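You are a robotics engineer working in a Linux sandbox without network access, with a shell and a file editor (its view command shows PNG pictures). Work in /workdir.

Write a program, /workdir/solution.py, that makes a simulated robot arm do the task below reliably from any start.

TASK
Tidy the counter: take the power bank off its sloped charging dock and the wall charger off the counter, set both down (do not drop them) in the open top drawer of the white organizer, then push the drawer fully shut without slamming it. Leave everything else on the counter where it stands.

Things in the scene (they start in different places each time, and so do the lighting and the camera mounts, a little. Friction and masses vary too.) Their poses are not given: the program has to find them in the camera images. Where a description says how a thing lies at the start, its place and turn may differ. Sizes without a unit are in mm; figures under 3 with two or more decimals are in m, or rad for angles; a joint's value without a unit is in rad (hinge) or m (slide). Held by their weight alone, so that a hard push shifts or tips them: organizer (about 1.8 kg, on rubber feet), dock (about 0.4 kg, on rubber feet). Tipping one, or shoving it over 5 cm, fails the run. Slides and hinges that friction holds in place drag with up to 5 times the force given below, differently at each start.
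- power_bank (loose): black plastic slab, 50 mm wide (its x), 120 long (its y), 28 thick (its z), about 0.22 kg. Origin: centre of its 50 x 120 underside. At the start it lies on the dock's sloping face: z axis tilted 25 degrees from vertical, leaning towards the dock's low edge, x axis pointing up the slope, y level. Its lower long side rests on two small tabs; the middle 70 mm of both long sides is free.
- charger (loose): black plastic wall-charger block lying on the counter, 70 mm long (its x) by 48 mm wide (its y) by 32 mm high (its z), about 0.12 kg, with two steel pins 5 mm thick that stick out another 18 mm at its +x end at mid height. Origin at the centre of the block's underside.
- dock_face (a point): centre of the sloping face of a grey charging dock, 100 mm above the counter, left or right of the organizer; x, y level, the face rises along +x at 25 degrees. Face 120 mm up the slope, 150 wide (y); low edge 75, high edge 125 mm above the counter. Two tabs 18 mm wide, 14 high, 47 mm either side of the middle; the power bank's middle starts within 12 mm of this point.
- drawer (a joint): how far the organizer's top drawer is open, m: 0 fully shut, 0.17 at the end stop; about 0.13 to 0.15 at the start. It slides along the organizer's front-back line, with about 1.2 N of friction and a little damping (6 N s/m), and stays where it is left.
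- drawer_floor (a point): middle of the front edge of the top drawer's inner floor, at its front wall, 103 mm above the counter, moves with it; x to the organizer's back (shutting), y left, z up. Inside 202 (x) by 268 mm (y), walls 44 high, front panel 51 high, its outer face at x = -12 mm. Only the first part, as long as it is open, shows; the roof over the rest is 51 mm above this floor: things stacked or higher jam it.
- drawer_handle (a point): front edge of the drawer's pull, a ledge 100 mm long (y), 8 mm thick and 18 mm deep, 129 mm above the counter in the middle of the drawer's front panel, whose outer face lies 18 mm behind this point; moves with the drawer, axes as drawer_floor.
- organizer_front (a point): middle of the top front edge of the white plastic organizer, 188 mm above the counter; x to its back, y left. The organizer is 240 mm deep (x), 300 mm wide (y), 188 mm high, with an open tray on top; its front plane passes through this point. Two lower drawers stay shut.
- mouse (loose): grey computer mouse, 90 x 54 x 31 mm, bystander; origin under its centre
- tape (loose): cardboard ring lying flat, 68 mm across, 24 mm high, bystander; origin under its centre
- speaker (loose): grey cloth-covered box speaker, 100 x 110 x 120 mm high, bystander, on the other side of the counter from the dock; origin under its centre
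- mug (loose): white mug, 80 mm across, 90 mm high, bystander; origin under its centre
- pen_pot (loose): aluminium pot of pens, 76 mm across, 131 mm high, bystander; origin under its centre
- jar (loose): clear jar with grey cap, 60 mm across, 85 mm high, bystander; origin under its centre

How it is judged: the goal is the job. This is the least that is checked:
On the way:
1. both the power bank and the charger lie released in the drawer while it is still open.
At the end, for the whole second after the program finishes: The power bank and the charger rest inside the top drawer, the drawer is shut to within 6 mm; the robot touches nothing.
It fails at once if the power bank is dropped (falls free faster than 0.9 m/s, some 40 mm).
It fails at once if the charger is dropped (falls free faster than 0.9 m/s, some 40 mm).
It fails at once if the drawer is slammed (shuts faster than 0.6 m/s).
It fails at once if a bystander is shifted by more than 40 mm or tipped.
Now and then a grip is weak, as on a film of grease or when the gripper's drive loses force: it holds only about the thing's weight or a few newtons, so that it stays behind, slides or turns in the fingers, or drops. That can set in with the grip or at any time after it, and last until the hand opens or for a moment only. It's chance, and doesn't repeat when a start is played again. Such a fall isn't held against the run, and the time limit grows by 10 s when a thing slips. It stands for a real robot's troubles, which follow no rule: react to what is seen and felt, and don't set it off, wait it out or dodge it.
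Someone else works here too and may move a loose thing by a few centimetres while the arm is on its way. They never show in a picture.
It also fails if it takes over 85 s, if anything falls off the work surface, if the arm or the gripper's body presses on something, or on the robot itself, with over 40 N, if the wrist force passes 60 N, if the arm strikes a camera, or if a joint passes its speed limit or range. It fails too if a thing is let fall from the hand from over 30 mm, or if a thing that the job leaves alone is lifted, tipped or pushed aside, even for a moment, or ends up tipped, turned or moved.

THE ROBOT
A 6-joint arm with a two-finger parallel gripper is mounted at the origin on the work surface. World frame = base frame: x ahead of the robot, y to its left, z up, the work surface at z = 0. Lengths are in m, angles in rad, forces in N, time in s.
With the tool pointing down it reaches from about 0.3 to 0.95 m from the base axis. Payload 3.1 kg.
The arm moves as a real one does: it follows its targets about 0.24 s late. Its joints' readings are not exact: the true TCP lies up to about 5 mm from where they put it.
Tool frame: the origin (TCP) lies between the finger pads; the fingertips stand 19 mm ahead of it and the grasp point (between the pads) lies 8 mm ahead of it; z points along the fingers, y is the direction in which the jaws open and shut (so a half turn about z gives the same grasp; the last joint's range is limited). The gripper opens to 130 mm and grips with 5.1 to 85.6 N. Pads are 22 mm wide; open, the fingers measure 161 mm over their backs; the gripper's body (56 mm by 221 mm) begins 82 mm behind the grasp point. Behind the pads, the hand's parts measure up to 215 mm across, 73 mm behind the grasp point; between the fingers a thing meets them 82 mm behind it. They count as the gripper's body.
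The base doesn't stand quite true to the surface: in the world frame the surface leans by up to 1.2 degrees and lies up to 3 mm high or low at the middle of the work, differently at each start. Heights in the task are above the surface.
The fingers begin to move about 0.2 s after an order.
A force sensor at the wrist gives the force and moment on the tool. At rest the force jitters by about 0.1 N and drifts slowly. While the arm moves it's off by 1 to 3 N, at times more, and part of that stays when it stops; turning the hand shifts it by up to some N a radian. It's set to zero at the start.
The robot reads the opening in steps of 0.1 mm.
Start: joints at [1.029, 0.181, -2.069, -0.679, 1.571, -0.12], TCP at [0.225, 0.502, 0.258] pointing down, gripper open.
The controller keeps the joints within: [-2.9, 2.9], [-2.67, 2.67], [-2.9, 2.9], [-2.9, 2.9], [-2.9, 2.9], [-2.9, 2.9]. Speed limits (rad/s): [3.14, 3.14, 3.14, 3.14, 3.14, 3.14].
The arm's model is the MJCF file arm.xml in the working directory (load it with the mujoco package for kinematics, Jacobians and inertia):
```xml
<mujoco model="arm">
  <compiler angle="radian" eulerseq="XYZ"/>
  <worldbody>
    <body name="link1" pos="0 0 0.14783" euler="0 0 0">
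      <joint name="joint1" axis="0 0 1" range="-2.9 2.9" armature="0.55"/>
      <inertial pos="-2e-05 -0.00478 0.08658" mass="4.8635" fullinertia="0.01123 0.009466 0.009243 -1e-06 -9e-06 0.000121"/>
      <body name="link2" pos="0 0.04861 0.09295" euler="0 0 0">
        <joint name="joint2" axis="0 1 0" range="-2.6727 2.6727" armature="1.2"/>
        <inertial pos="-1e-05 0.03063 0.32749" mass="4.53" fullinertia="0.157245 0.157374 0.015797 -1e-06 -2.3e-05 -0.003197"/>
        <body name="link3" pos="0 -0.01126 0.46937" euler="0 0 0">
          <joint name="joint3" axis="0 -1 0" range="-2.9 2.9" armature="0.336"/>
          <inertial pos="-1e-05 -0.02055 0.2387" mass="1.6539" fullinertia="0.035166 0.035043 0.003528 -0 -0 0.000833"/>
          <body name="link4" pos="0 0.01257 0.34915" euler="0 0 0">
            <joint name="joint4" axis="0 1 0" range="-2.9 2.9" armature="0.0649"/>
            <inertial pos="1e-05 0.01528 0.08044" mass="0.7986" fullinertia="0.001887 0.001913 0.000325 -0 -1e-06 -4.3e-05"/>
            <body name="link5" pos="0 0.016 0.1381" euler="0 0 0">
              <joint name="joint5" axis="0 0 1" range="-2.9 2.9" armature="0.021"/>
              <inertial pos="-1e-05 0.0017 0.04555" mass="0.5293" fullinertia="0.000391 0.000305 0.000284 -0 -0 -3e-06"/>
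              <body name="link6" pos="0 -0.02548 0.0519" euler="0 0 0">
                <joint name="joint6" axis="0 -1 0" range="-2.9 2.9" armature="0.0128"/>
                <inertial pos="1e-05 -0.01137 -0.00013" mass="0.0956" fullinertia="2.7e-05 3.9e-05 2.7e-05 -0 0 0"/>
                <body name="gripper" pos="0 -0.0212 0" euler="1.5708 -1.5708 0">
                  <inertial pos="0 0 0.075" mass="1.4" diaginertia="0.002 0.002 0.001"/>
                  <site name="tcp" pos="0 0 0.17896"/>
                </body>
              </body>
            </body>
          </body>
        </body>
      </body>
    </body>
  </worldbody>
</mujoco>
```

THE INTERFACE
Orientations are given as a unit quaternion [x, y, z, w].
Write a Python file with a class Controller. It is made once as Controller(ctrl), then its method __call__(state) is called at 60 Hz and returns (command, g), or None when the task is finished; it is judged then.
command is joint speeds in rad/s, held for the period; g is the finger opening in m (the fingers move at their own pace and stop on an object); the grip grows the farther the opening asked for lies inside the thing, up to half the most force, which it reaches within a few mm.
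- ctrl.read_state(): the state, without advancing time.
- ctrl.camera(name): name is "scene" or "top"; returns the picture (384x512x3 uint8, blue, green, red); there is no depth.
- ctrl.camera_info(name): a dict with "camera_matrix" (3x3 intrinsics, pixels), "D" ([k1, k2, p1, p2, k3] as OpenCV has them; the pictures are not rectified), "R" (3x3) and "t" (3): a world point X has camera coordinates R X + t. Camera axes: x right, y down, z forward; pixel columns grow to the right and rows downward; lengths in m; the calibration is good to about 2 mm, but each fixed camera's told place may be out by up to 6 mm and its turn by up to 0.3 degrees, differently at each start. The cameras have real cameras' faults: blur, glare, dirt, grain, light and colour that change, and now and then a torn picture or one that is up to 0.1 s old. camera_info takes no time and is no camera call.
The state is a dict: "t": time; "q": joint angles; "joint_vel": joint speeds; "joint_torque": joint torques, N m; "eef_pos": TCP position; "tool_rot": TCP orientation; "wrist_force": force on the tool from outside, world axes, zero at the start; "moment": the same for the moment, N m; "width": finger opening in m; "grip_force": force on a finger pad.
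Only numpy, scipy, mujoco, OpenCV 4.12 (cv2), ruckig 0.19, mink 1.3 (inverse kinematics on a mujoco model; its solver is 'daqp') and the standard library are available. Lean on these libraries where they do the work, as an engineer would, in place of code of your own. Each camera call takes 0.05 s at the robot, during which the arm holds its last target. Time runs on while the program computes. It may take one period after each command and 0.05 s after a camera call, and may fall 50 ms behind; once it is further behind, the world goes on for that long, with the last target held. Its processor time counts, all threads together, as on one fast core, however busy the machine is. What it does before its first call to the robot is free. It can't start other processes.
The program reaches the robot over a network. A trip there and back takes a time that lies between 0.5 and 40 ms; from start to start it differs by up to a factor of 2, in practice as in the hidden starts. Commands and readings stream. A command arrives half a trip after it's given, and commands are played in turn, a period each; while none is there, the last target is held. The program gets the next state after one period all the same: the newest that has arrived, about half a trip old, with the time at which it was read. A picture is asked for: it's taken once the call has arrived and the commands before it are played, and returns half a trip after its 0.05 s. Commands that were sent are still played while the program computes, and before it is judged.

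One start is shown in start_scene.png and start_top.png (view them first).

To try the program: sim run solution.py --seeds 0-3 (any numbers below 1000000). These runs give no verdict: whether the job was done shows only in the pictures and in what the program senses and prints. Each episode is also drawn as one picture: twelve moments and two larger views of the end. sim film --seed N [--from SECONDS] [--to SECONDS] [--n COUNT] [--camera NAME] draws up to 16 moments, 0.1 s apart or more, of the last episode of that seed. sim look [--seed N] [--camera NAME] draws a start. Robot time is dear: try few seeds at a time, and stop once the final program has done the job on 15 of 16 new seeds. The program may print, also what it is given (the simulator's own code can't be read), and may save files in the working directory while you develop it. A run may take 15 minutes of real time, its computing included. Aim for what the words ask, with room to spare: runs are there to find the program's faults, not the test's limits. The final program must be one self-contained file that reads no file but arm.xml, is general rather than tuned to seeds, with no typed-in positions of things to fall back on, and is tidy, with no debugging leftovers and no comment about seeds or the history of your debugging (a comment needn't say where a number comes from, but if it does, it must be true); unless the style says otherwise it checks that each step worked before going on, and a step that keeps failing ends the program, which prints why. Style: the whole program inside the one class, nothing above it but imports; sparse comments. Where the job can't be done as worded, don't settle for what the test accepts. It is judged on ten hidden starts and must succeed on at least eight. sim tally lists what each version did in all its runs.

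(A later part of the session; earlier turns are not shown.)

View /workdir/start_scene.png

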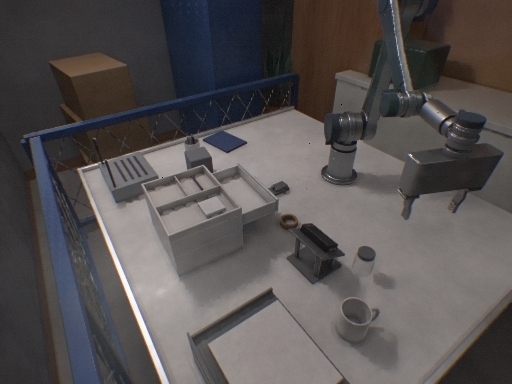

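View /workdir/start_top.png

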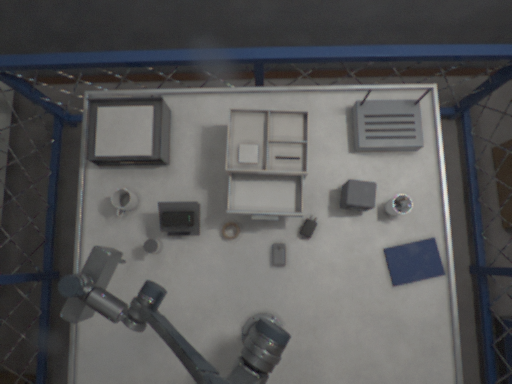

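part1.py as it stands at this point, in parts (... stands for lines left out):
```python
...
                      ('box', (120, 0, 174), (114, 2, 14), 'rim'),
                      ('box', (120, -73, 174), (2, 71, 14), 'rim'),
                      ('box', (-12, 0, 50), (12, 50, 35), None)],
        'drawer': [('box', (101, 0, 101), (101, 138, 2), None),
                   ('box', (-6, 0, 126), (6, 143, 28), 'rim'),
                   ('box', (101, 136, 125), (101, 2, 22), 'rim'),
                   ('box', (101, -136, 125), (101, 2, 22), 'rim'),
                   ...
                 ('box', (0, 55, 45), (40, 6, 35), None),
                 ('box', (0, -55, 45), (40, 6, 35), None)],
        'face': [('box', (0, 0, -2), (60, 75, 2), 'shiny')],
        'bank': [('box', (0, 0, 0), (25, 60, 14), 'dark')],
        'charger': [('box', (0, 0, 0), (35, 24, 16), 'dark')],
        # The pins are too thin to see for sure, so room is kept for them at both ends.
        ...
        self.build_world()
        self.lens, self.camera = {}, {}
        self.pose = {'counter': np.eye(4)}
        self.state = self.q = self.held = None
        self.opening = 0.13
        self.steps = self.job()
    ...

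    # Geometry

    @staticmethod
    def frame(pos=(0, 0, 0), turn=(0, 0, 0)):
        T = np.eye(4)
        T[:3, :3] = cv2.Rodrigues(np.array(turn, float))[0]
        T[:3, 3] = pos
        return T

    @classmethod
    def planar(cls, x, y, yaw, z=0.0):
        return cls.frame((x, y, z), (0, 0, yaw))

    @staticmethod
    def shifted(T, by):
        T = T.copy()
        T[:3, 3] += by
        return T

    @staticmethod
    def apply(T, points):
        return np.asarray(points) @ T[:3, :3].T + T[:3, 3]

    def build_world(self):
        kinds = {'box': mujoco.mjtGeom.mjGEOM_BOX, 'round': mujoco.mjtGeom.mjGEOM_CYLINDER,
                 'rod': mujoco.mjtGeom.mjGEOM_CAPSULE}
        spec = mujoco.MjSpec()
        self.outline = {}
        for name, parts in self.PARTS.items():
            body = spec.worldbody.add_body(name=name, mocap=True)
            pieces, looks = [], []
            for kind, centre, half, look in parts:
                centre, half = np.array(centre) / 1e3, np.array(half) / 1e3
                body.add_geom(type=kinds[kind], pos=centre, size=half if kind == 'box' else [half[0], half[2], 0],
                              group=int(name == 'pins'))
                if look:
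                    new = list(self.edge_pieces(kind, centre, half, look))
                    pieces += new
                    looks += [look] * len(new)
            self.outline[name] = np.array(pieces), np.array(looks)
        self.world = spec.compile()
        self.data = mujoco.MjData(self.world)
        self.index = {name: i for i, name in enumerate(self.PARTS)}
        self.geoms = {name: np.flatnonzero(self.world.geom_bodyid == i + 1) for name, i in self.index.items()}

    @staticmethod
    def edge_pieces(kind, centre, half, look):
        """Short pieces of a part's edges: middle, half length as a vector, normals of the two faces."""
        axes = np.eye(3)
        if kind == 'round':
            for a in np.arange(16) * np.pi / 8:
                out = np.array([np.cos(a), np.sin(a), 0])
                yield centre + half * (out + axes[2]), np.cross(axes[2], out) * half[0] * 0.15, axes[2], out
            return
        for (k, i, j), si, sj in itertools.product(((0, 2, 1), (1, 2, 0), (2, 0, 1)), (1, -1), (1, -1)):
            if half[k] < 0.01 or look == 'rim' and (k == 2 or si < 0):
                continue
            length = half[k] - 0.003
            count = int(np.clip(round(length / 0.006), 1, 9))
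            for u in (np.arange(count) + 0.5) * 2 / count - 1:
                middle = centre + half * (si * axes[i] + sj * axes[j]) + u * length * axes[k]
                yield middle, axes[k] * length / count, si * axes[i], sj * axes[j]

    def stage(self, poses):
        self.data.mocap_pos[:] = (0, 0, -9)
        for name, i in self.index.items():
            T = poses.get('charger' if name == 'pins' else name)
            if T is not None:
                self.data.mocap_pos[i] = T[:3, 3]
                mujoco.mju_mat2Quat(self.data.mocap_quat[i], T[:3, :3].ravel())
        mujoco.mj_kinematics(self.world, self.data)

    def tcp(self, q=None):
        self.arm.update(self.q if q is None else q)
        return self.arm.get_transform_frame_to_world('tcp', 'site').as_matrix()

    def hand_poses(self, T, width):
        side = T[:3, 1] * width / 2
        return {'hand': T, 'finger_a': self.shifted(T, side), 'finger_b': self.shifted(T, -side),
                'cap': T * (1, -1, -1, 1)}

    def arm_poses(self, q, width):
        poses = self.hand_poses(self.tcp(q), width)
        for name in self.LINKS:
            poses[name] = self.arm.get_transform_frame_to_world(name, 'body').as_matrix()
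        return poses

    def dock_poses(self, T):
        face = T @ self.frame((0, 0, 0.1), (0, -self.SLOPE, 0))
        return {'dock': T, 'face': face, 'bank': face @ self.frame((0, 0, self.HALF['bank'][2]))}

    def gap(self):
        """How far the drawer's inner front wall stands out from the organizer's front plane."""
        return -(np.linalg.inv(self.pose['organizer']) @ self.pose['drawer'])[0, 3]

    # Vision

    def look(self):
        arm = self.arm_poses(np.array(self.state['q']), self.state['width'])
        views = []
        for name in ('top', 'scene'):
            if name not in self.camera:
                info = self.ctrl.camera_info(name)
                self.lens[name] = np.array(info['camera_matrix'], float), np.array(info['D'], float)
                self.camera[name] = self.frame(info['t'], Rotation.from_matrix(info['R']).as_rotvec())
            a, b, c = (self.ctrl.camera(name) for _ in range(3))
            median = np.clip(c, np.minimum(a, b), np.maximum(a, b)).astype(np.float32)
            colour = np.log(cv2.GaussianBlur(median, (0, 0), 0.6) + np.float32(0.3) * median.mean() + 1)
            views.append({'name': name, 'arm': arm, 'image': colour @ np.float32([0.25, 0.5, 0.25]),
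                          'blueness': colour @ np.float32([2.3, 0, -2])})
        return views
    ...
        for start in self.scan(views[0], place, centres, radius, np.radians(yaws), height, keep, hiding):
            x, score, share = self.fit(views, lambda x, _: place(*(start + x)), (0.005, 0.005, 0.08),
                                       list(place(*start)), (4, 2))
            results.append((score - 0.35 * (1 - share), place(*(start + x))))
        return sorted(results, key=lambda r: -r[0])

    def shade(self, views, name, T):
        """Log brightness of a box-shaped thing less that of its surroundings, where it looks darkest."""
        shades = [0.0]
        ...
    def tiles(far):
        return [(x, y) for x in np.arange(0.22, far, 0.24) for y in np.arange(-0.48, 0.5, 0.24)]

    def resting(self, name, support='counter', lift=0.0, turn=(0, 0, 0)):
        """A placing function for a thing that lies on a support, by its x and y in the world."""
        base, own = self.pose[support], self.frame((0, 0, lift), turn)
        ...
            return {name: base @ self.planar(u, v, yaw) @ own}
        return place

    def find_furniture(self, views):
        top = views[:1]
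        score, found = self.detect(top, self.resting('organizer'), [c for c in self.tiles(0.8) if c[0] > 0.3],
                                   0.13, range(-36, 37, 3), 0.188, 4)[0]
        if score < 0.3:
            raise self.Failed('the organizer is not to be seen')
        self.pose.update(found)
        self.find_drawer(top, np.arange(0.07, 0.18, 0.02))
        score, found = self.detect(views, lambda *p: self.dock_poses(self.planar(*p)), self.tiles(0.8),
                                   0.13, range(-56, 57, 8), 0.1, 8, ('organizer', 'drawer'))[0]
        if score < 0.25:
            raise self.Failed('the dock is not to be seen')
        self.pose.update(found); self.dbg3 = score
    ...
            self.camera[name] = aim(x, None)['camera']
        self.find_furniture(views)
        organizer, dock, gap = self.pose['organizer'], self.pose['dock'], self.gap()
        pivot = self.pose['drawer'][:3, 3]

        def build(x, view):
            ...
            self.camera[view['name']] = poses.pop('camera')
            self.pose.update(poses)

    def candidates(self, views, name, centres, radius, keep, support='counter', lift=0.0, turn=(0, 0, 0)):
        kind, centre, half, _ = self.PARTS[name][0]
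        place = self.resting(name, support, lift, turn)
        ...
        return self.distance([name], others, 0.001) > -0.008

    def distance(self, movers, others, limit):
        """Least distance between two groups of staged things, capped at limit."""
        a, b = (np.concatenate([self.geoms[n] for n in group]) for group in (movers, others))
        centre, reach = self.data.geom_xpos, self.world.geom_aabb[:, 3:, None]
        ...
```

```bash
cd /workdir; cat > ed.py <<'E'
class F:
    def __init__(s,fn): s.fn=fn; s.s=open(fn).read()
    def rep(s,a,b):
        assert a in s.s,a
        s.s=s.s.replace(a,b)
    def cut(s,a,b,new):
        i=s.s.index(a); j=s.s.index(b,i); s.s=s.s[:i]+new+s.s[j:]
    def save(s): open(s.fn,'w').write(s.s)
E
python - <<'E'
from ed import F
f=F('part1.py')
f.rep("""            results.append((score - 0.35 * (1 - share), place(*(start + x))))""","""            results.append((self.trust(score, share), place(*(start + x))))""")
f.rep("    def shade(","""    @staticmethod
    def trust(score, share):
        return (score - 0.3 * (1 - share)) * min(1, share / 0.4)

    def shade(""")
f.cut("    def find_furniture","    def candidates",'''    def find_organizer(self, views):
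        score, found = self.detect(views[:1], self.resting('organizer'), [c for c in self.TILES if c[0] > 0.3],
                                   0.13, range(-36, 37, 3), 0.188, 4)[0]
        if score < 0.25:
            raise self.Failed('the organizer is not to be seen')
        self.pose.update(found)
        self.find_drawer(views[:1], np.arange(0.07, 0.18, 0.02))

    def find_drawer(self, views, gaps):
        results = []
        for gap in gaps:
            x, score, share = self.fit(views, lambda x, _: self.drawer_at(gap + x[0]), [0.008], ['drawer'], (4, 2))
            results.append((score, self.drawer_at(gap + x[0])))
        self.pose.update(max(results, key=lambda r: r[0])[1])

    def find_dock(self, views):
        results = []
        for _, found in self.detect(views[:1], lambda *p: self.dock_poses(self.resting('dock')(*p)['dock']),
                                    self.TILES, 0.13, range(-56, 57, 8), 0.1, 12, ('organizer', 'drawer'))[:5]:
            def build(x, _):
                return self.dock_poses(found['dock'] @ self.planar(*x[:4]), (0, x[4], 0))
            x, score, share = self.fit(views, build, (0.006, 0.006, 0.05, 0.003, 0.007), list(found), (7, 4, 2))
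            results.append((self.trust(score, share), build(x, None)))
        score, found = max(results, key=lambda r: r[0])
        self.dbg3 = sorted([round(float(r[0]), 2) for r in results])[::-1]  # DEBUG
        if score < 0.25:
            raise self.Failed('the dock is not to be seen')
        self.pose.update(found)

    def aim_cameras(self, views):
        for name in self.camera:
            def aim(x, _):
                return {'camera': self.frame(turn=(*x, 0)) @ self.camera[name]}
            x = self.fit([v for v in views if v['name'] == name], aim, [0.005] * 2, ['hand', 'cap'], (7, 2))[0]
            self.camera[name] = aim(x, None)['camera']

    def adjust(self, views, hand_views):
        """Fits the cameras, the counter's lean and the furniture together, with the hand as the reference."""
        organizer, dock, gap = self.pose['organizer'], self.pose.get('dock'), self.gap()
        pivot, level = self.pose['drawer'][:3, 3], np.linalg.inv(self.pose['counter'])

        def build(x, view):
            counter = self.frame(pivot + (0, 0, x[0]), (x[1], x[2], 0)) @ self.frame(-pivot)
            fix = x[7:13] if view['name'] == 'top' else x[13:19]
            poses = {'counter': counter @ self.pose['counter'], 'organizer': counter @ organizer @ self.planar(*x[3:6]),
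                     'camera': self.frame(fix[:3], fix[3:]) @ self.camera[view['name']]}
            poses['drawer'] = poses['organizer'] @ self.frame((x[6] - gap, 0, 0))
            if dock is not None:
                poses.update(self.dock_poses(counter @ dock @ self.planar(*x[19:22])))
                poses['bank'] = poses['dock'] @ np.linalg.inv(dock) @ self.pose['bank'] @ self.planar(*x[22:25])
            return poses

        sigma = [0.004, 0.012, 0.012, 0.002, 0.002, 0.005, 0.002] + ([0.0025] * 3 + [0.002] * 3) * 2
        names = ['organizer', 'drawer', 'hand', 'cap']
        if dock is not None:
            sigma += [0.003, 0.003, 0.02, 0.002, 0.004, 0.01]
            names += ['dock', 'face', 'bank']
        x = self.fit(views + [{**v, 'only': ['hand', 'cap']} for v in hand_views], build, sigma, names, (3, 3, 2))[0]
        for view, poses in [(view, build(x, view)) for view in views]:
            self.camera[view['name']] = poses.pop('camera')
            self.pose.update(poses)

    def survey(self, views, hand_views):
        self.aim_cameras(views + hand_views)
        self.find_organizer(views)
        self.adjust(views, hand_views)
        self.find_dock(views)
        self.adjust(views, hand_views)
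        self.find_loose(views)
        self.first_views = views
        self.quality = {name: self.refit(views, name, 0.1)[0] for name in self.HALF}

''')
f.rep("pivot, level = self.pose['drawer'][:3, 3], np.linalg.inv(self.pose['counter'])","pivot = self.pose['drawer'][:3, 3]")
f.cut("    @staticmethod\n    def tiles","    def resting","")
f.rep("    LINKS =","    TILES = list(itertools.product((0.22, 0.46, 0.7), (-0.48, -0.24, 0, 0.24, 0.48)))\n    FOLLOWS = {'pins': 'charger', 'floor': 'drawer', 'tabs': 'face'}\n    LINKS =")
f.rep("poses.get('charger' if name == 'pins' else name)","poses.get(self.FOLLOWS.get(name, name))")
f.rep("""        'drawer': [('box', (101, 0, 101), (101, 138, 2), None),
                   ('box', (-6""","""        'floor': [('box', (101, 0, 101), (101, 138, 2), None)],
        'drawer': [('box', (-6""")
f.rep("        'bank': [(","        'tabs': [('box', (-29, 47, 7), (3, 9, 7), None), ('box', (-29, -47, 7), (3, 9, 7), None)],\n        'bank': [(")
f.rep("def dock_poses(self, T):","def dock_poses(self, T, bank=(0, 0, 0)):")
f.rep("face @ self.frame((0, 0, self.HALF['bank'][2]))}","face @ self.planar(*bank, self.HALF['bank'][2])}\n\n    def drawer_at(self, gap):\n        return {'drawer': self.pose['organizer'] @ self.frame((-gap, 0, 0))}")
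f.rep("        arm = self.arm_poses(np.array(self.state['q']), self.state['width'])\n","")
f.rep("            median = np.clip","            state = self.ctrl.read_state()\n            arm = self.arm_poses(np.array(state['q']), state['width'])\n            median = np.clip")
f.s=f.s[:f.s.index("    def candidates")]+'''    @staticmethod
    def channel(views, name):
        """The brown tape stands out by its colour, the rest by brightness."""
        return [{'name': v['name'], 'arm': v['arm'], 'image': v['blueness']} for v in views] if name == 'tape' else views

    def candidates(self, views, name, centres, keep, support='counter', lift=0.0, turn=(0, 0, 0)):
        kind, centre, half, _ = self.PARTS[name][0]
        place = self.resting(name, support, lift, turn)
        height = place(*centres[0], 0)[name][2, 3] + (centre[2] + half[2]) / 1e3
        hiding = [n for n in self.scene() if n not in (name, 'counter', 'pins')] if support == 'counter' else []
        yaws = [0] if kind == 'round' else range(-90, 90, 12)
        radius = 0.06 if support == 'face' else 0.13
        found = self.detect(self.channel(views, name), place, centres, radius, yaws, height, keep, hiding)
        return [(score, poses[name]) for score, poses in found]

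    def find_loose(self, views):
        found = {name: self.candidates(views, name, self.TILES, 12) for name in self.BYSTANDERS}
        chargers = [(s - 0.3 * self.shade(views, 'charger', T), T)
                    for s, T in self.candidates(views, 'charger', self.TILES, 20, lift=self.HALF['charger'][2])
                    if s > 0.35 and self.overlap('charger', T) < 0.008]
        found['mouse'] = [(s - 0.5 * max(-0.2, self.shade(views, 'mouse', T)), T) for s, T in found['mouse']]
        self.dbg, self.dbg2 = found, chargers  # DEBUG
        # The charger and the mouse look alike, so they are chosen as a pair.
        pairs = [(a + b, C) for a, C in chargers for b, M in found['mouse'] + [(0.45, None)]
                 if M is None or np.linalg.norm((C - M)[:2, 3]) > 0.045]
        if not pairs:
            raise self.Failed('the charger is not to be seen')
        self.pose['charger'] = max(pairs, key=lambda p: p[0])[1]
        for score, name, T in sorted(((s, n, T) for n in found for s, T in found[n]), key=lambda f: -f[0]):
            if score > 0.3 and name not in self.pose and self.overlap(name, T) < 0.008:
                self.pose[name] = T

    def refit(self, views, name, spread=1.0):
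        """Follows a thing that may have slid a little on its support."""
        T = self.pose[name]
        base = self.pose[self.support(name)][:3, :3]

        def build(x, _):
            return {name: self.frame(T[:3, 3] + base[:, :2] @ x[:2], base[:, 2] * x[2]) @ self.shifted(T, -T[:3, 3])}
        x, score, share = self.fit(self.channel(views, name), build, spread * np.array([0.012, 0.012, 0.12]),
                                   [name], (10, 4, 2))
        return score, share, build(x, None)[name]

    def search(self, views, name, fallback):
        """Looks for a lost thing, flat or on its side, on every surface that it may have come to rest on."""
        half = self.HALF[name]
        on_side = (half[0], (0, np.pi / 2, 0)) if name == 'bank' else (half[1], (np.pi / 2, 0, 0))
        surfaces = [('counter', 0, None, None), ('face', 0, 0, (0.06, 0.075)),
                    ('drawer', self.FLOOR, self.gap() / 2, (self.gap() / 2, 0.134)),
                    ('organizer', 0.16, 0.12, (0.12, 0.15))]
        found = [(fallback[0] + 0.1, fallback[1])]
        for (support, z, middle, extent), (lift, turn) in itertools.product(surfaces, ((half[2], (0, 0, 0)), on_side)):
            base = self.pose[support]
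            centres = [self.apply(base, (middle, 0, z))[:2]] if extent else self.TILES
            for score, T in self.candidates(views, name, centres, 3 if extent else 12, support, z + lift, turn):
                if not extent or np.all(abs((np.linalg.inv(base) @ T)[:2, 3] - (middle, 0)) < extent):
                    found.append((score - 0.05 * any(turn), T))

        def merit(score, T):
            shade = self.shade(views, name, T)
            darkened = np.clip(self.shade(self.first_views, name, T) - shade, 0, 0.3)
            near = np.linalg.norm((T - self.pose[name])[:3, 3]) < 0.06
            return score - 0.3 * shade + max(darkened, 0.3 * near) - 6 * max(0, self.overlap(name, T) - 0.005)

        best, T = max(((merit(*f), f[1]) for f in found), key=lambda f: f[0])
        self.log('search', name, best, T[:3, 3], T[2, :3])  # DEBUG
        return T if best > 0.7 else None

    def locate(self, views, name):
        """Brings the drawer, the low bystanders and one thing up to date; tells whether that one was seen."""
        self.find_drawer(views, [self.gap()])
        for other in {'mouse', 'tape'} & set(self.pose):
            score, share, T = self.refit(views, other)
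            if score > 0.5 and share > 0.7:
                self.pose[other] = T
        score, share, T = self.refit(views, name)
        self.log('refit', name, score, self.quality[name], share, (T - self.pose[name])[:3, 3] * 1e3, self.shade(views, name, T))  # DEBUG
        if share < 0.25 or score < min(0.65, 0.85 * self.quality[name]):
            T = self.search(views, name, (self.trust(score, share), T))
        if T is not None:
            self.pose[name] = T
        return T is not None

    def check_grip(self, views):
        """Measures how the held thing sits in the fingers; tells whether that differs from what was assumed."""
        name, held = self.held

        def build(x, view):
            return {name: view['arm']['hand'] @ self.frame(x[:3], (0, x[3], 0)) @ held}
        _, assumed, _ = self.fit(views, build, (0.0015, 0.001, 0.001, 0.01), [name], (2, 2))
        x, score, share = self.fit(views, build, (0.012, 0.001, 0.005, 0.25), [name], (12, 5, 2))
        self.log('in hand', assumed, score, share, x * 1e3)  # DEBUG
        if share < 0.3 or score < max(0.45, assumed + 0.08):
            return False
        self.held = name, self.frame((x[0], 0, x[2]), (0, x[3], 0)) @ held
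        return True
'''
f.save()
E
cat > part2.py <<'E'

    # Planning

    def scene(self):
        return list(self.pose) + [n for n, leader in self.FOLLOWS.items() if leader in self.pose]

    def apart_from(self, *names):
        return [n for n in self.scene() if n not in names and not (n == 'pins' and 'charger' in names)]

    def distance(self, movers, others, limit):
        """Least distance between two groups of staged things, capped at limit."""
        a, b = (np.concatenate([self.geoms[n] for n in group]) for group in (movers, others))
        centre = self.data.geom_xpos
        extent = (abs(self.data.geom_xmat.reshape(-1, 3, 3)) @ self.world.geom_aabb[:, 3:, None])[..., 0]
        apart = (abs(centre[a, None] - centre[b]) - extent[a, None] - extent[b]).max(2)
        return min([limit] + [mujoco.mj_geomDistance(self.world, self.data, a[i], b[j], limit, None)
                              for i, j in np.argwhere(apart < limit)])

    def overlap(self, name, T):
        self.stage({**self.pose, name: T})
        return -self.distance([name], self.apart_from(name, 'counter', 'pins'), 0.001)

    def support(self, name):
        for support, middle, extent in (('drawer', (0.1, 0, 0.13), (0.1, 0.134, 0.03)),
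                                        ('face', (0, 0, 0.02), (0.07, 0.085, 0.02))):
            if np.all(abs((np.linalg.inv(self.pose[support]) @ self.pose[name])[:3, 3] - middle) < extent):
                return support
        return 'counter'

    def stowed(self, name):
        corners = self.apply(np.linalg.inv(self.pose['drawer']) @ self.pose[name], self.CORNERS * self.HALF[name])
        return np.all(abs(corners - (0.101, 0, self.FLOOR + 0.025)) < (0.106, 0.139, 0.028))

    def clearance(self, T, width, held=None, ignore=(), limit=0.02):
        """Room round the hand at T and round what it holds; only the hand's body minds the ignored things."""
        poses, tips = {**self.pose, **self.hand_poses(T, width)}, ['finger_a', 'finger_b']
        carried = ()
        if held:
            poses[held[0]], carried = T @ held[1], held[:1]
            tips += ['charger', 'pins'] if held[0] == 'charger' else ['bank']
        self.stage(poses)
        return min(self.distance(['hand', 'cap'], self.apart_from(*carried), limit),
                   self.distance(tips, self.apart_from(*carried, *ignore), limit))

    def arm_is_clear(self, q):
        self.stage({**self.pose, **self.arm_poses(q, 0.06)})
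        things = self.apart_from(*(self.held or ())[:1])
        return min(self.distance(self.LINKS[1:], things, 0.02),
                   self.distance(['hand', 'cap'], self.LINKS[:3], 0.02),
                   self.distance(['link3', 'link4'], ['link1'], 0.02)) > 0.01

    def ik(self, T, seed):
        self.arm.update(seed)
        self.task.set_target(mink.SE3.from_matrix(T))
        for _ in range(30):
            step = mink.solve_ik(self.arm, [self.task], 1.0, 'daqp', damping=1e-6, limits=[])
            self.arm.integrate_inplace(step, min(1.0, 0.4 / (abs(step).max() + 1e-9)))
            if abs(step).max() < 1e-3:
                return self.arm.q if abs(self.task.compute_error(self.arm)).max() < 1e-3 else None
        return None

    def reach(self, path):
        """Joint angles for the last of a row of poses, if the arm can follow them all freely."""
        q = np.array([np.arctan2(path[0][1, 3], path[0][0, 3]), 0.3, -2.1, -0.8, np.pi / 2, 0])
        x, y, _ = self.tcp(q)[:3, :3].T @ path[0][:3, 0]
        q[5] = np.arctan2(y, x)
        for T in path:
            q = self.ik(T, q)
            if q is None or np.any(abs(q) > self.arm.model.jnt_range[:, 1] - 0.08) or not self.arm_is_clear(q):
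                return None
        return q

    def raised(self, T, aside=(0, 0, 0)):
        return self.shifted(T, np.add(aside, (0, 0, max(0, self.pose['drawer'][2, 3] + self.CRUISE - T[2, 3]))))

    def upright(self, base, x, y, z, yaw=0.0):
        return base @ self.planar(x, y, yaw, z) @ self.frame(turn=(np.pi, 0, 0))

    def grasps(self, name):
        """(cost, tool pose, opening, width) for ways to take a thing across its short side, cheapest first."""
        T, half = self.pose[name], self.HALF[name]
        k = abs(T[2, :3]).argmax()
        j = min({0, 1, 2} - {k}, key=lambda i: half[i])
        down = -T[:3, k] * np.sign(T[2, k])
        base = np.eye(4)
        base[:3] = np.c_[np.cross(T[:3, j], down), T[:3, j], down, T[:3, 3] + down * half[k]]
        # On the slope the lower finger should arrive first, since the tabs bar the other way.
        base[:3, 3] += 0.003 * T[2, j] * T[:3, j]
        options = []
        for tilt, slide, skew, margin in itertools.product((0, 8, -8, 16, -16, 24, -24), (0, 9, -9, 17, -17),
                                                           (0, 10, -10), (16, 9)):
            a = np.radians(tilt)
            height = 0.0075 + 0.011 * (np.cos(a) + abs(np.sin(a)))
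            G = base @ self.planar(slide / 1e3, 0, np.radians(skew), -height) @ self.frame(turn=(0, a, 0))
            cost = 0.15 * abs(tilt) + 0.25 * abs(slide) + 0.45 * abs(skew) + 0.5 * (16 - margin)
            options.append((cost / 1e3, G @ self.frame((0, 0, -0.008)), 2 * (half[j] + margin / 1e3), 2 * half[j]))
        return sorted(options, key=lambda o: o[0]), 2 * half[k]

    def plan_grasp(self, name, least=0.008):
        """The grasp with the best trade of room against awkwardness, with its way out; None if hemmed in."""
        ignore = [self.support(name).replace('drawer', 'floor')]
        axes = self.pose['drawer'][:3, :3]
        options, tall = self.grasps(name)
        best, plan = -np.inf, None
        for cost, G, opening, width in options:
            need = max(least, best + cost + 1e-4)
            if need >= 0.02:
                break
            held = name, np.linalg.inv(G) @ self.pose[name]
            hover = G @ self.frame((0, 0, -tall - 0.004))
            low = min(self.clearance(T, opening, None, ignore + [name]) for T in (G, hover))
            for aside in ((0, 0), (-0.025, 0), (-0.05, 0), (-0.02, 0.04), (-0.02, -0.04)):
                if low < need:
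                    break
                out = self.shifted(hover, axes[:, :2] @ aside)
                top, room = self.raised(out), low
                for u in np.linspace(0, 1, 6):
                    if room >= need:
                        T = out + u * (top - out)
                        # A thing that already lies close to something needs only to come no closer.
                        slack = max(0.004, 0.02 - self.room_round(name, ignore))
                        room = min(room, self.clearance(T, opening, None, [name]),
                                   self.clearance(T, width, held, ignore) + slack)
                if room < need:
                    continue
                ways = [[T @ self.planar(0, 0, yaw) for T in (G, hover, out, top)] for yaw in (0, np.pi)]
                ways = [(self.reach(path), path) for path in ways]
                ways = [(abs(q[5] - self.q[5]) + 0.5 * abs(q[5]), path) for q, path in ways if q is not None]
                if ways:
                    best, need = room - cost, room + 0.002
                    plan = {'path': min(ways, key=lambda w: w[0])[1], 'opening': opening, 'width': width}
                    plan['dbg'] = room * 1e3, cost * 1e3, aside, np.degrees(np.arccos(-G[2, 2]))  # DEBUG
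        return plan

    def room_round(self, name, ignore):
        self.stage(self.pose)
        return self.distance([name, 'pins'] if name == 'charger' else [name], self.apart_from(name, *ignore), 0.02)

    def tool_for_rest(self):
        """The tool's pose, from a spot on a surface, that lays the held thing flat there, jaws along y."""
        name, held = self.held
        k, j = abs(held[2, :3]).argmax(), abs(held[1, :3]).argmax()
        up, side = -held[:3, k] * np.sign(held[2, k]), held[:3, j]
        spot = np.eye(4)
        spot[:3] = np.c_[np.cross(side, up), side, up, held[:3, 3] - up * self.HALF[name][k]]
        return np.linalg.inv(spot)

    def best_reachable(self, options):
        for _, T in sorted(options, key=lambda o: -o[0])[:60]:
            if self.reach([T, self.raised(T)]) is not None:
                return T
        raise self.Failed(f'there is no room to set the {self.held[0]} down')

    def turning(self, T):
        return np.arccos(np.clip(T[:3, 1] @ self.tcp()[:3, 1], -1, 1))

    def plan_stow(self):
        tool, width, gap = self.tool_for_rest(), self.state['width'] + self.RELEASE, self.gap()
        first = not any(self.support(n) == 'drawer' for n in self.HALF if n != self.held[0])
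        options = []
        for x, y, side, yaw in itertools.product(gap / 2 + np.array([-0.012, -0.006, 0, 0.006]),
                                                 np.arange(0.042, 0.1, 0.006), (1, -1), np.arange(4) * np.pi / 2):
            T = self.pose['drawer'] @ self.planar(x, side * y, yaw, self.FLOOR) @ tool
            room = self.clearance(T, width, self.held, ['floor'], 0.013)
            if room > 0.002:
                room = min(room, self.clearance(self.shifted(T, (0, 0, 0.035)), width, self.held))
                # The first thing goes to one side, to leave room for the second.
                options.append((room + 0.05 * first * y - 0.02 * abs(x + 0.004 - gap / 2) - 0.0005 * self.turning(T), T))
        T = self.best_reachable(options)  # DEBUG
        self.log('stow', self.clearance(T, width, self.held, ['floor']) * 1e3, (np.linalg.inv(self.pose['drawer']) @ T)[:3, [1, 3]].T.ravel())  # DEBUG
        return self.best_reachable(options)

    def plan_parking(self, gap):
        """A free spot on the counter where the held thing can be taken again with the drawer open."""
        tool, here, drawer = self.tool_for_rest(), self.tcp(), self.pose['drawer']
        self.pose.update(self.drawer_at(gap))
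        options = []
        for x, y, yaw in itertools.product(np.arange(-0.2, 0.05, 0.02), np.arange(-0.36, 0.37, 0.03),
                                           np.arange(6) * np.pi / 3):
            T = self.pose['drawer'] @ self.planar(x, y, yaw) @ tool
            wrist = self.apply(T, (0, 0, -0.2))
            if np.hypot(*wrist[:2]) > 0.36 and self.turning(T) < 2.2:
                room = self.clearance(T, self.state['width'] + 0.03, self.held, ['counter'], 0.035)
                if room > 0.015:
                    options.append((room - 0.03 * np.linalg.norm((T - here)[:2, 3]) - 0.002 * self.turning(T), T))
        self.pose['drawer'] = drawer
        return self.best_reachable(options)

    def viewpoint(self, names, tool):
        """A pose near the first named thing, turned like tool, from which the arm hides none of them."""
        centre = self.pose[names[0]][:3, 3]
        options = []
        for radius, angle in itertools.product((0.1, 0.14, 0.19, 0.26, 0.34), np.radians(np.arange(60, 301, 30))):
            T = tool.copy()
            T[:3, 3] = centre[0] + radius * np.cos(angle), centre[1] + radius * np.sin(angle), 0
            T = self.raised(T, (0, 0, 0.015))
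            options.append((radius + 0.3 * np.linalg.norm((T - self.tcp())[:3, 3]), T))
        near = [self.pose] + [{**self.pose, **{n: self.shifted(self.pose[n], (x, y, 0)) for n in names if n in self.HALF}}
                              for x, y in ((-0.02, 0), (0, 0.02), (0, -0.02))]
        bare = sum(self.visible_edges('top', poses, names)['hidden'] for poses in near)
        for _, T in sorted(options, key=lambda o: o[0]):
            q = self.reach([T]) if np.hypot(*T[:2, 3]) > 0.33 and self.clearance(T, 0.09) > 0.015 else None
            if q is not None:
                arm = self.arm_poses(q, 0.09)
                if sum(self.visible_edges('top', {**poses, **arm}, names)['hidden'] for poses in near) <= bare + 2:
                    return T
        return self.home

    # Motion

    def wait(self, seconds):
        for _ in range(round(seconds / self.DT)):
            yield self.q

    def profile(self, start, goal, speed, acceleration):
        request, curve = ruckig.InputParameter(len(start)), ruckig.Trajectory(len(start))
        request.current_position, request.target_position = list(start), list(goal)
        request.max_velocity, request.max_acceleration = speed, acceleration
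        request.max_jerk = [7 * a for a in acceleration]
        request.synchronization = ruckig.Synchronization.Phase
        ruckig.Ruckig(len(start)).calculate(request, curve)
        for t in np.arange(self.DT, curve.duration + self.DT, self.DT):
            yield np.array(curve.at_time(min(t, curve.duration))[0])

    def line(self, goal, speed, limit=None, along=None, settle=0.0):
        """Moves the tool straight to goal. Stops and returns True if the force changes by more than limit."""
        start = self.tcp()
        turn = Rotation.from_matrix(start[:3, :3].T @ goal[:3, :3]).as_rotvec()
        shift = (goal - start)[:3, 3]
        length = max(np.linalg.norm(shift), 0.15 * np.linalg.norm(turn), 1e-5)
        marks, joints = np.linspace(0, 1, int(length / 0.01) + 2), [self.q]
        for u in marks[1:]:
            joints.append(self.ik(self.shifted(start, u * shift) @ self.frame(turn=u * turn), joints[-1]))
            if joints[-1] is None or np.any(abs(joints[-1]) > self.arm.model.jnt_range[:, 1] - 0.02):
                raise self.Failed('a move leads out of reach')
        targets = [np.array([np.interp(s[0] / length, marks, column) for column in np.transpose(joints)])
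                   for s in self.profile([0], [length], [speed], [1.2])]
        rest = self.force.copy()
        for target in targets + [joints[-1]] * round(settle / self.DT):
            yield target
            change = self.force - rest
            if limit and (np.linalg.norm(change) > limit if along is None else
                          change @ along > limit or np.linalg.norm(change) > limit + 6):
                # The arm lags its target, so the target is drawn back to just behind where the arm is.
                self.contact = self.tcp(np.array(self.state['q']))
                self.log('contact', change, 'to go', (goal - self.contact)[:3, 3] * 1e3)  # DEBUG
                for back in (0.003,) * 4 + (0.0003,) * 4:
                    yield self.ik(self.shifted(self.contact, -back * shift / length), self.q)
                return True
        return False

    def travel(self, goal):
        """Swings over to goal, no higher than it takes to clear everything."""
        start, width = self.tcp(), max(self.opening, self.state['width'])
        for extra in (0, 0.02, 0.04, 0.07, 0.11):
            floor = self.pose.get('drawer', np.eye(4))[2, 3] + self.CRUISE + extra
            a, b = (self.shifted(T, (0, 0, max(0, floor - T[2, 3]))) for T in (start, goal))
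            qa, qb = self.ik(a, self.q), self.reach([goal, b])
            if qa is None or qb is None:
                continue
            if all(self.clearance(self.tcp(q), width, self.held) > 0.012 for q in np.linspace(qa, qb, 30)):
                if a[2, 3] > start[2, 3] + 0.004:
                    yield from self.line(a, 0.3)
                yield from self.profile(self.q, qb, [1.4] * 5 + [2.2], [3.0] * 5 + [7.0])
                if b[2, 3] > goal[2, 3] + 0.001:
                    yield from self.line(goal, 0.3)
                return
        raise self.Failed('there is no free way to the next pose')

    def observe(self):
        yield from self.wait(0.45)
        views = self.look()
        yield self.q
        # At rest, the commands are tied to the joints' readings again.
        if abs(np.array(self.state['joint_vel'])).max() < 0.02:
            self.q = np.array(self.state['q'])
        return views

    # The job

    def holding(self):
        return self.state['width'] > self.opening + self.SQUEEZE / 2

    def pick(self, name, plan):
        grasp, hover, out, top = plan['path']
        self.log('pick', name, plan['dbg'], self.pose[name][:3, 3])  # DEBUG
        self.opening = plan['opening']
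        yield from self.travel(top)
        yield from self.wait(0.15)
        missed = (yield from self.line(out, 0.2, 10)) or (yield from self.line(hover, 0.1, 10))
        if not missed:
            views = yield from self.observe()
            score, share, T = self.refit(views, name)
            self.log('hover', score, share, self.refit(views, name, 0.1)[0], (T - self.pose[name])[:3, 3] * 1e3)  # DEBUG
            missed = (share > 0.4 and np.linalg.norm((T - self.pose[name])[:3, 3]) > 0.008
                      and score > max(0.5, self.refit(views, name, 0.1)[0] + 0.12))
            if missed:
                self.pose[name] = T
        if not missed and (yield from self.line(grasp, 0.025, 4, settle=0.15)):
            missed = np.linalg.norm((self.contact - grasp)[:3, 3]) > 0.008
            if not missed:
                yield from self.line(self.contact @ self.frame((0, 0, -0.005)), 0.05)
        if not missed:
            self.opening = plan['width'] + 0.006
            while self.opening > plan['width'] - self.SQUEEZE:
                self.opening -= 0.04 * self.DT
                yield self.q
            yield from self.wait(0.35)
            self.log('closed', self.state['width'] * 1e3, self.state['grip_force'], self.force, (self.tcp(self.state['q']) - grasp)[:3, 3] * 1e3)  # DEBUG
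            missed = not -0.004 < self.state['width'] - plan['width'] < 0.007
        if missed:
            self.opening = plan['opening']
            yield from self.wait(0.4)
        else:
            # The jaws have centred the thing and squared it up.
            held = np.linalg.inv(grasp) @ self.pose[name]
            across = held[:3, abs(held[1, :3]).argmax()]
            held = self.frame(turn=np.cross(across * np.sign(across[1]), (0, 1, 0))) @ held
            held[1, 3] = 0
            self.held = name, held
        if self.tcp()[2, 3] < hover[2, 3] + 0.005:
            yield from self.line(hover, 0.1)
            yield from self.line(out, 0.15)
        yield from self.line(top, 0.25, 15)
        self.log('lifted', self.state['width'] * 1e3, self.state['grip_force'], self.force)  # DEBUG
        return not missed

    def set_down(self, choose):
        """Lowers the held thing until it is felt to rest and lets go. Returns early if it gets lost."""
        name = self.held[0]
        for attempt in range(3):
            if not self.holding():
                return
            goal = choose()
            yield from self.travel(self.raised(goal))
            if self.holding() and self.check_grip((yield from self.observe())):
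                goal = choose()
                yield from self.travel(self.raised(goal))
            if not self.holding():
                return
            touched = yield from self.line(self.shifted(goal, (0, 0, 0.009)), 0.08, 7, settle=0.25)
            if not touched and self.holding():
                touched = yield from self.line(self.shifted(goal, (0, 0, -0.02)), 0.01, 2.5, (0, 0, 1), 0.2)
            self.log('down', touched, (self.tcp() - goal)[:3, 3] * 1e3, self.state['width'] * 1e3, self.state['grip_force'])  # DEBUG
            rests = touched and self.contact[2, 3] < goal[2, 3] + (0.012 if attempt == 0 else 0.022)
            if rests or not self.holding():
                self.pose[name] = goal @ self.held[1]
                self.opening += self.SQUEEZE + self.RELEASE
                self.held = None
                yield from self.wait(0.45)
            yield from self.line(self.raised(goal), 0.25)
            if not self.held:
                return
        raise self.Failed(f'the {name} does not come to rest where it should')

    def push_drawer(self, gap):
        """Pushes on the pull until the drawer is open by gap, or against its stop if gap is None."""
        base = self.pose['organizer']

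        def behind(opening):
            return self.upright(base, -opening - 0.041, 0, 0.137, yaw)

        yaw = self.handy_yaw()
        start = behind(self.gap() + 0.014)
        self.opening = 0.03
        yield from self.travel(self.raised(start))
        yield from self.wait(0.15)
        if not (yield from self.line(start, 0.12, 8, settle=0.15)):
            stopped = ((yield from self.line(behind(self.gap() - 0.004), 0.03, 14))
                       or self.gap() > 0.015 and (yield from self.line(behind(gap or 0.01), 0.08, 12, settle=0.1)))
            if gap is None and not stopped:
                stopped = yield from self.line(behind(self.SHUT - 0.008), 0.009, 5, -base[:3, 0], 0.2)
            end = self.contact if stopped else self.tcp()
            self.pose.update(self.drawer_at(-(np.linalg.inv(base) @ end)[0, 3] - 0.041))
            self.log('pushed', stopped, self.gap() * 1e3)  # DEBUG
            yield from self.wait(0.15)
            yield from self.line(behind(self.gap() + 0.012), 0.1)
        yield from self.line(self.raised(self.tcp()), 0.25)

    def pull_drawer(self, gap):
        """Hooks the shut fingers behind the drawer's front wall and draws it out to gap."""
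        yaw, inset = self.handy_yaw(), min(0.022, self.gap() / 2)
        hooks = [self.upright(self.pose['drawer'], inset, y, 0.157, yaw) for y in (0, 0.04, -0.04, 0.08, -0.08)]
        hook = max(hooks, key=lambda T: round(self.clearance(T, 0.004, limit=0.008), 3))
        self.opening = 0.004
        yield from self.travel(self.raised(hook, (0, 0, 0.015)))
        yield from self.wait(0.25)
        if not (yield from self.line(hook, 0.06, 6, settle=0.15)):
            out = -self.pose['drawer'][:3, 0]
            slack = inset - 0.011
            yield from self.line(self.shifted(hook, out * (slack + 0.003)), 0.03, 14)
            yield from self.line(self.shifted(hook, out * (slack + gap - self.gap())), 0.08, 12, settle=0.25)
            self.pose.update(self.drawer_at(self.gap() + (self.tcp() - hook)[:3, 3] @ out - slack))
            yield from self.line(self.shifted(self.tcp(), -0.008 * out), 0.1)
        yield from self.line(self.raised(self.tcp()), 0.25)

    def handy_yaw(self):
        """Of the two ways to hold the jaws along the drawer's front, the one that is less of a turn."""
        ways = [(self.reach([self.upright(self.pose['drawer'], -0.03, 0, 0.25, yaw)]), yaw) for yaw in (0, np.pi)]
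        return min(((abs(q[5] - self.q[5]), yaw) for q, yaw in ways if q is not None), default=(0, 0))[1]

    def inspect(self, names, tool=None):
        """Gets a clear view of the named things and locates them."""
        if tool is None:
            tool = self.upright(self.pose['drawer'], 0, 0, 0, self.handy_yaw())
        for spot in (self.viewpoint(names, tool), self.home):
            yield from self.travel(spot)
            views = yield from self.observe()
            if all([self.locate(views, name) for name in names]):
                return True
        return False

    def stow(self, name, full_gap):
        for _ in range(7):
            plan = None if self.stowed(name) else self.plan_grasp(name)
            seen = yield from self.inspect([name], plan and plan['path'][0])
            if seen and self.stowed(name):
                return
            drawer_open = self.gap() > 0.11
            plan = seen and self.plan_grasp(name, 0.008 if drawer_open and self.support(name) == 'counter' else 0.002)
            if not plan:
                if not drawer_open or seen and self.support(name) != 'counter':
                    raise self.Failed(f'the {name} is ' + ('out of reach' if seen else 'not to be seen'))
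                yield from self.push_drawer(self.AJAR)
                continue
            if (yield from self.pick(name, plan)):
                yield from self.set_down(self.plan_stow if drawer_open else lambda: self.plan_parking(full_gap))
                if self.held:
                    print(f'The {name} slipped out of the fingers.')
                    self.held, self.opening = None, plan['opening']
                elif drawer_open:
                    return
                else:
                    yield from self.pull_drawer(full_gap)
        raise self.Failed(f'the {name} could not be put into the drawer')

    def job(self):
        self.home = self.tcp()
        views = self.look()
        yield from self.travel(self.upright(np.eye(4), 0.39, 0, 0.25, self.tcp()[0, 0] < 0 and np.pi))
        self.survey(views, (yield from self.observe()))
        self.log('survey', self.gap(), self.quality, self.dbg3, list(self.pose))  # DEBUG
        full_gap, left = max(self.gap(), 0.135), list(self.HALF)
        for _ in range(3):
            for name in left:
                yield from self.stow(name, full_gap)
            seen = yield from self.inspect(list(self.HALF))
            left = [name for name in self.HALF if not (seen and self.stowed(name))]
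            if not left:
                break
        else:
            raise self.Failed(f'the {left[0]} does not lie in the drawer')
        for _ in range(3):
            yield from self.push_drawer(None)
            if self.gap() < self.SHUT + 0.004:
                print('Both things are in the drawer and it is shut.')
                yield from self.wait(0.3)
                return
        raise self.Failed(f'the drawer sticks {1e3 * (self.gap() - self.SHUT):.0f} mm short of shut')

    def log(self, *a):  # DEBUG
        print('%.1f' % self.state['t'], *[np.round(x, 2 if np.max(np.abs(x)) > 2 else 3) if isinstance(x, (float, np.ndarray, np.floating)) else __import__('re').sub(r'(\.\d\d)\d+', r'\1', str(x)).replace('np.float64', '') for x in a])  # DEBUG
E
python - <<'E'
from ed import F
f=F('part1.py')
f.rep("    SLOPE =","    CRUISE = 0.21\n    SQUEEZE, RELEASE = 0.012, 0.01\n    SHUT, AJAR = -0.004, 0.044\n    SLOPE =")
f.rep("self.state = self.q = self.held = None","self.state = self.q = self.force = self.contact = self.held = None\n        self.home = self.first_views = self.quality = None")
f.save()
E
cat > t3.py <<'E'
from off import *
from multiprocessing import Pool
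C=cls()
def f(s):
    c=C(Fake()); V=shot(c,load(s)); t=time.process_time()
    try: c.survey(V,[]); t1=time.process_time()
    except c.Failed as e: print(s,e); return draw(c,V[0],crop=(80,120,440,260),f=1.3),None
    P=c.pose; o=[]
    for n in('bank','charger'):
        p=c.plan_grasp(n); o.append(p and p['dbg'])
    t2=time.process_time()
    im=draw(c,V[0],crop=(80,120,440,260),f=1.3); cv2.putText(im,str(s),(5,20),0,.7,(0,255,255),2)
    if not p:
        del c.pose['bank']; p=c.plan_grasp(n,.002); o.append(p and p['dbg'])
        c.pose.update(c.drawer_at(c.AJAR)); p=c.plan_grasp(n,.002); o.append(p and p['dbg'])
    c.state={'t':s}; c.log(t1-t,t2-t1,c.dbg3[:3],list(c.quality.values()),o); sys.stdout.flush()
    return im,P
a,b=map(int,sys.argv[1:3])
R=Pool(4).map(f,range(a,b)); grid([r[0] for r in R],4)
E
export OMP_NUM_THREADS=1; python t3.py 0 48 2>&1| sort -n | tr -d '()'
```

View /workdir/pics/z.png

```text


                                                                ~~~~~~^^
                    ~~~~^^^^^^^^^^^^^^^
                   ~~~~^^^^^^^^^^^
           ~~~~~~~~~~~~~~~~~~~~~~~~~~~~~~~~~~~~~~~~~~~~~~~~~~~~~~~^^
    R=Pool4.mapf,rangea,b; grid[r[0] for r in R],4
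    c.ctrl.d=d; c.state=d['state']; c.q=d['state']['q']; return c.look
    c=CFake; V=shotc,loads; t=time.process_time
    raise self._value
    result = True, func*args, **kwds
    return listmap*args
    return self._map_asyncfunc, iterable, mapstar, chunksize.get
  File "/workdir/off.py", line 12, in shot
  File "/workdir/t3.py", line 19, in <module>
  File "/workdir/t3.py", line 5, in f
  File "sol", line 223, in look
"""
"""
AttributeError: 'Fake' object has no attribute 'read_state'
AttributeError: 'Fake' object has no attribute 'read_state'
The above exception was the direct cause of the following exception:
Traceback most recent call last:
Traceback most recent call last:
multiprocessing.pool.RemoteTraceback:
```

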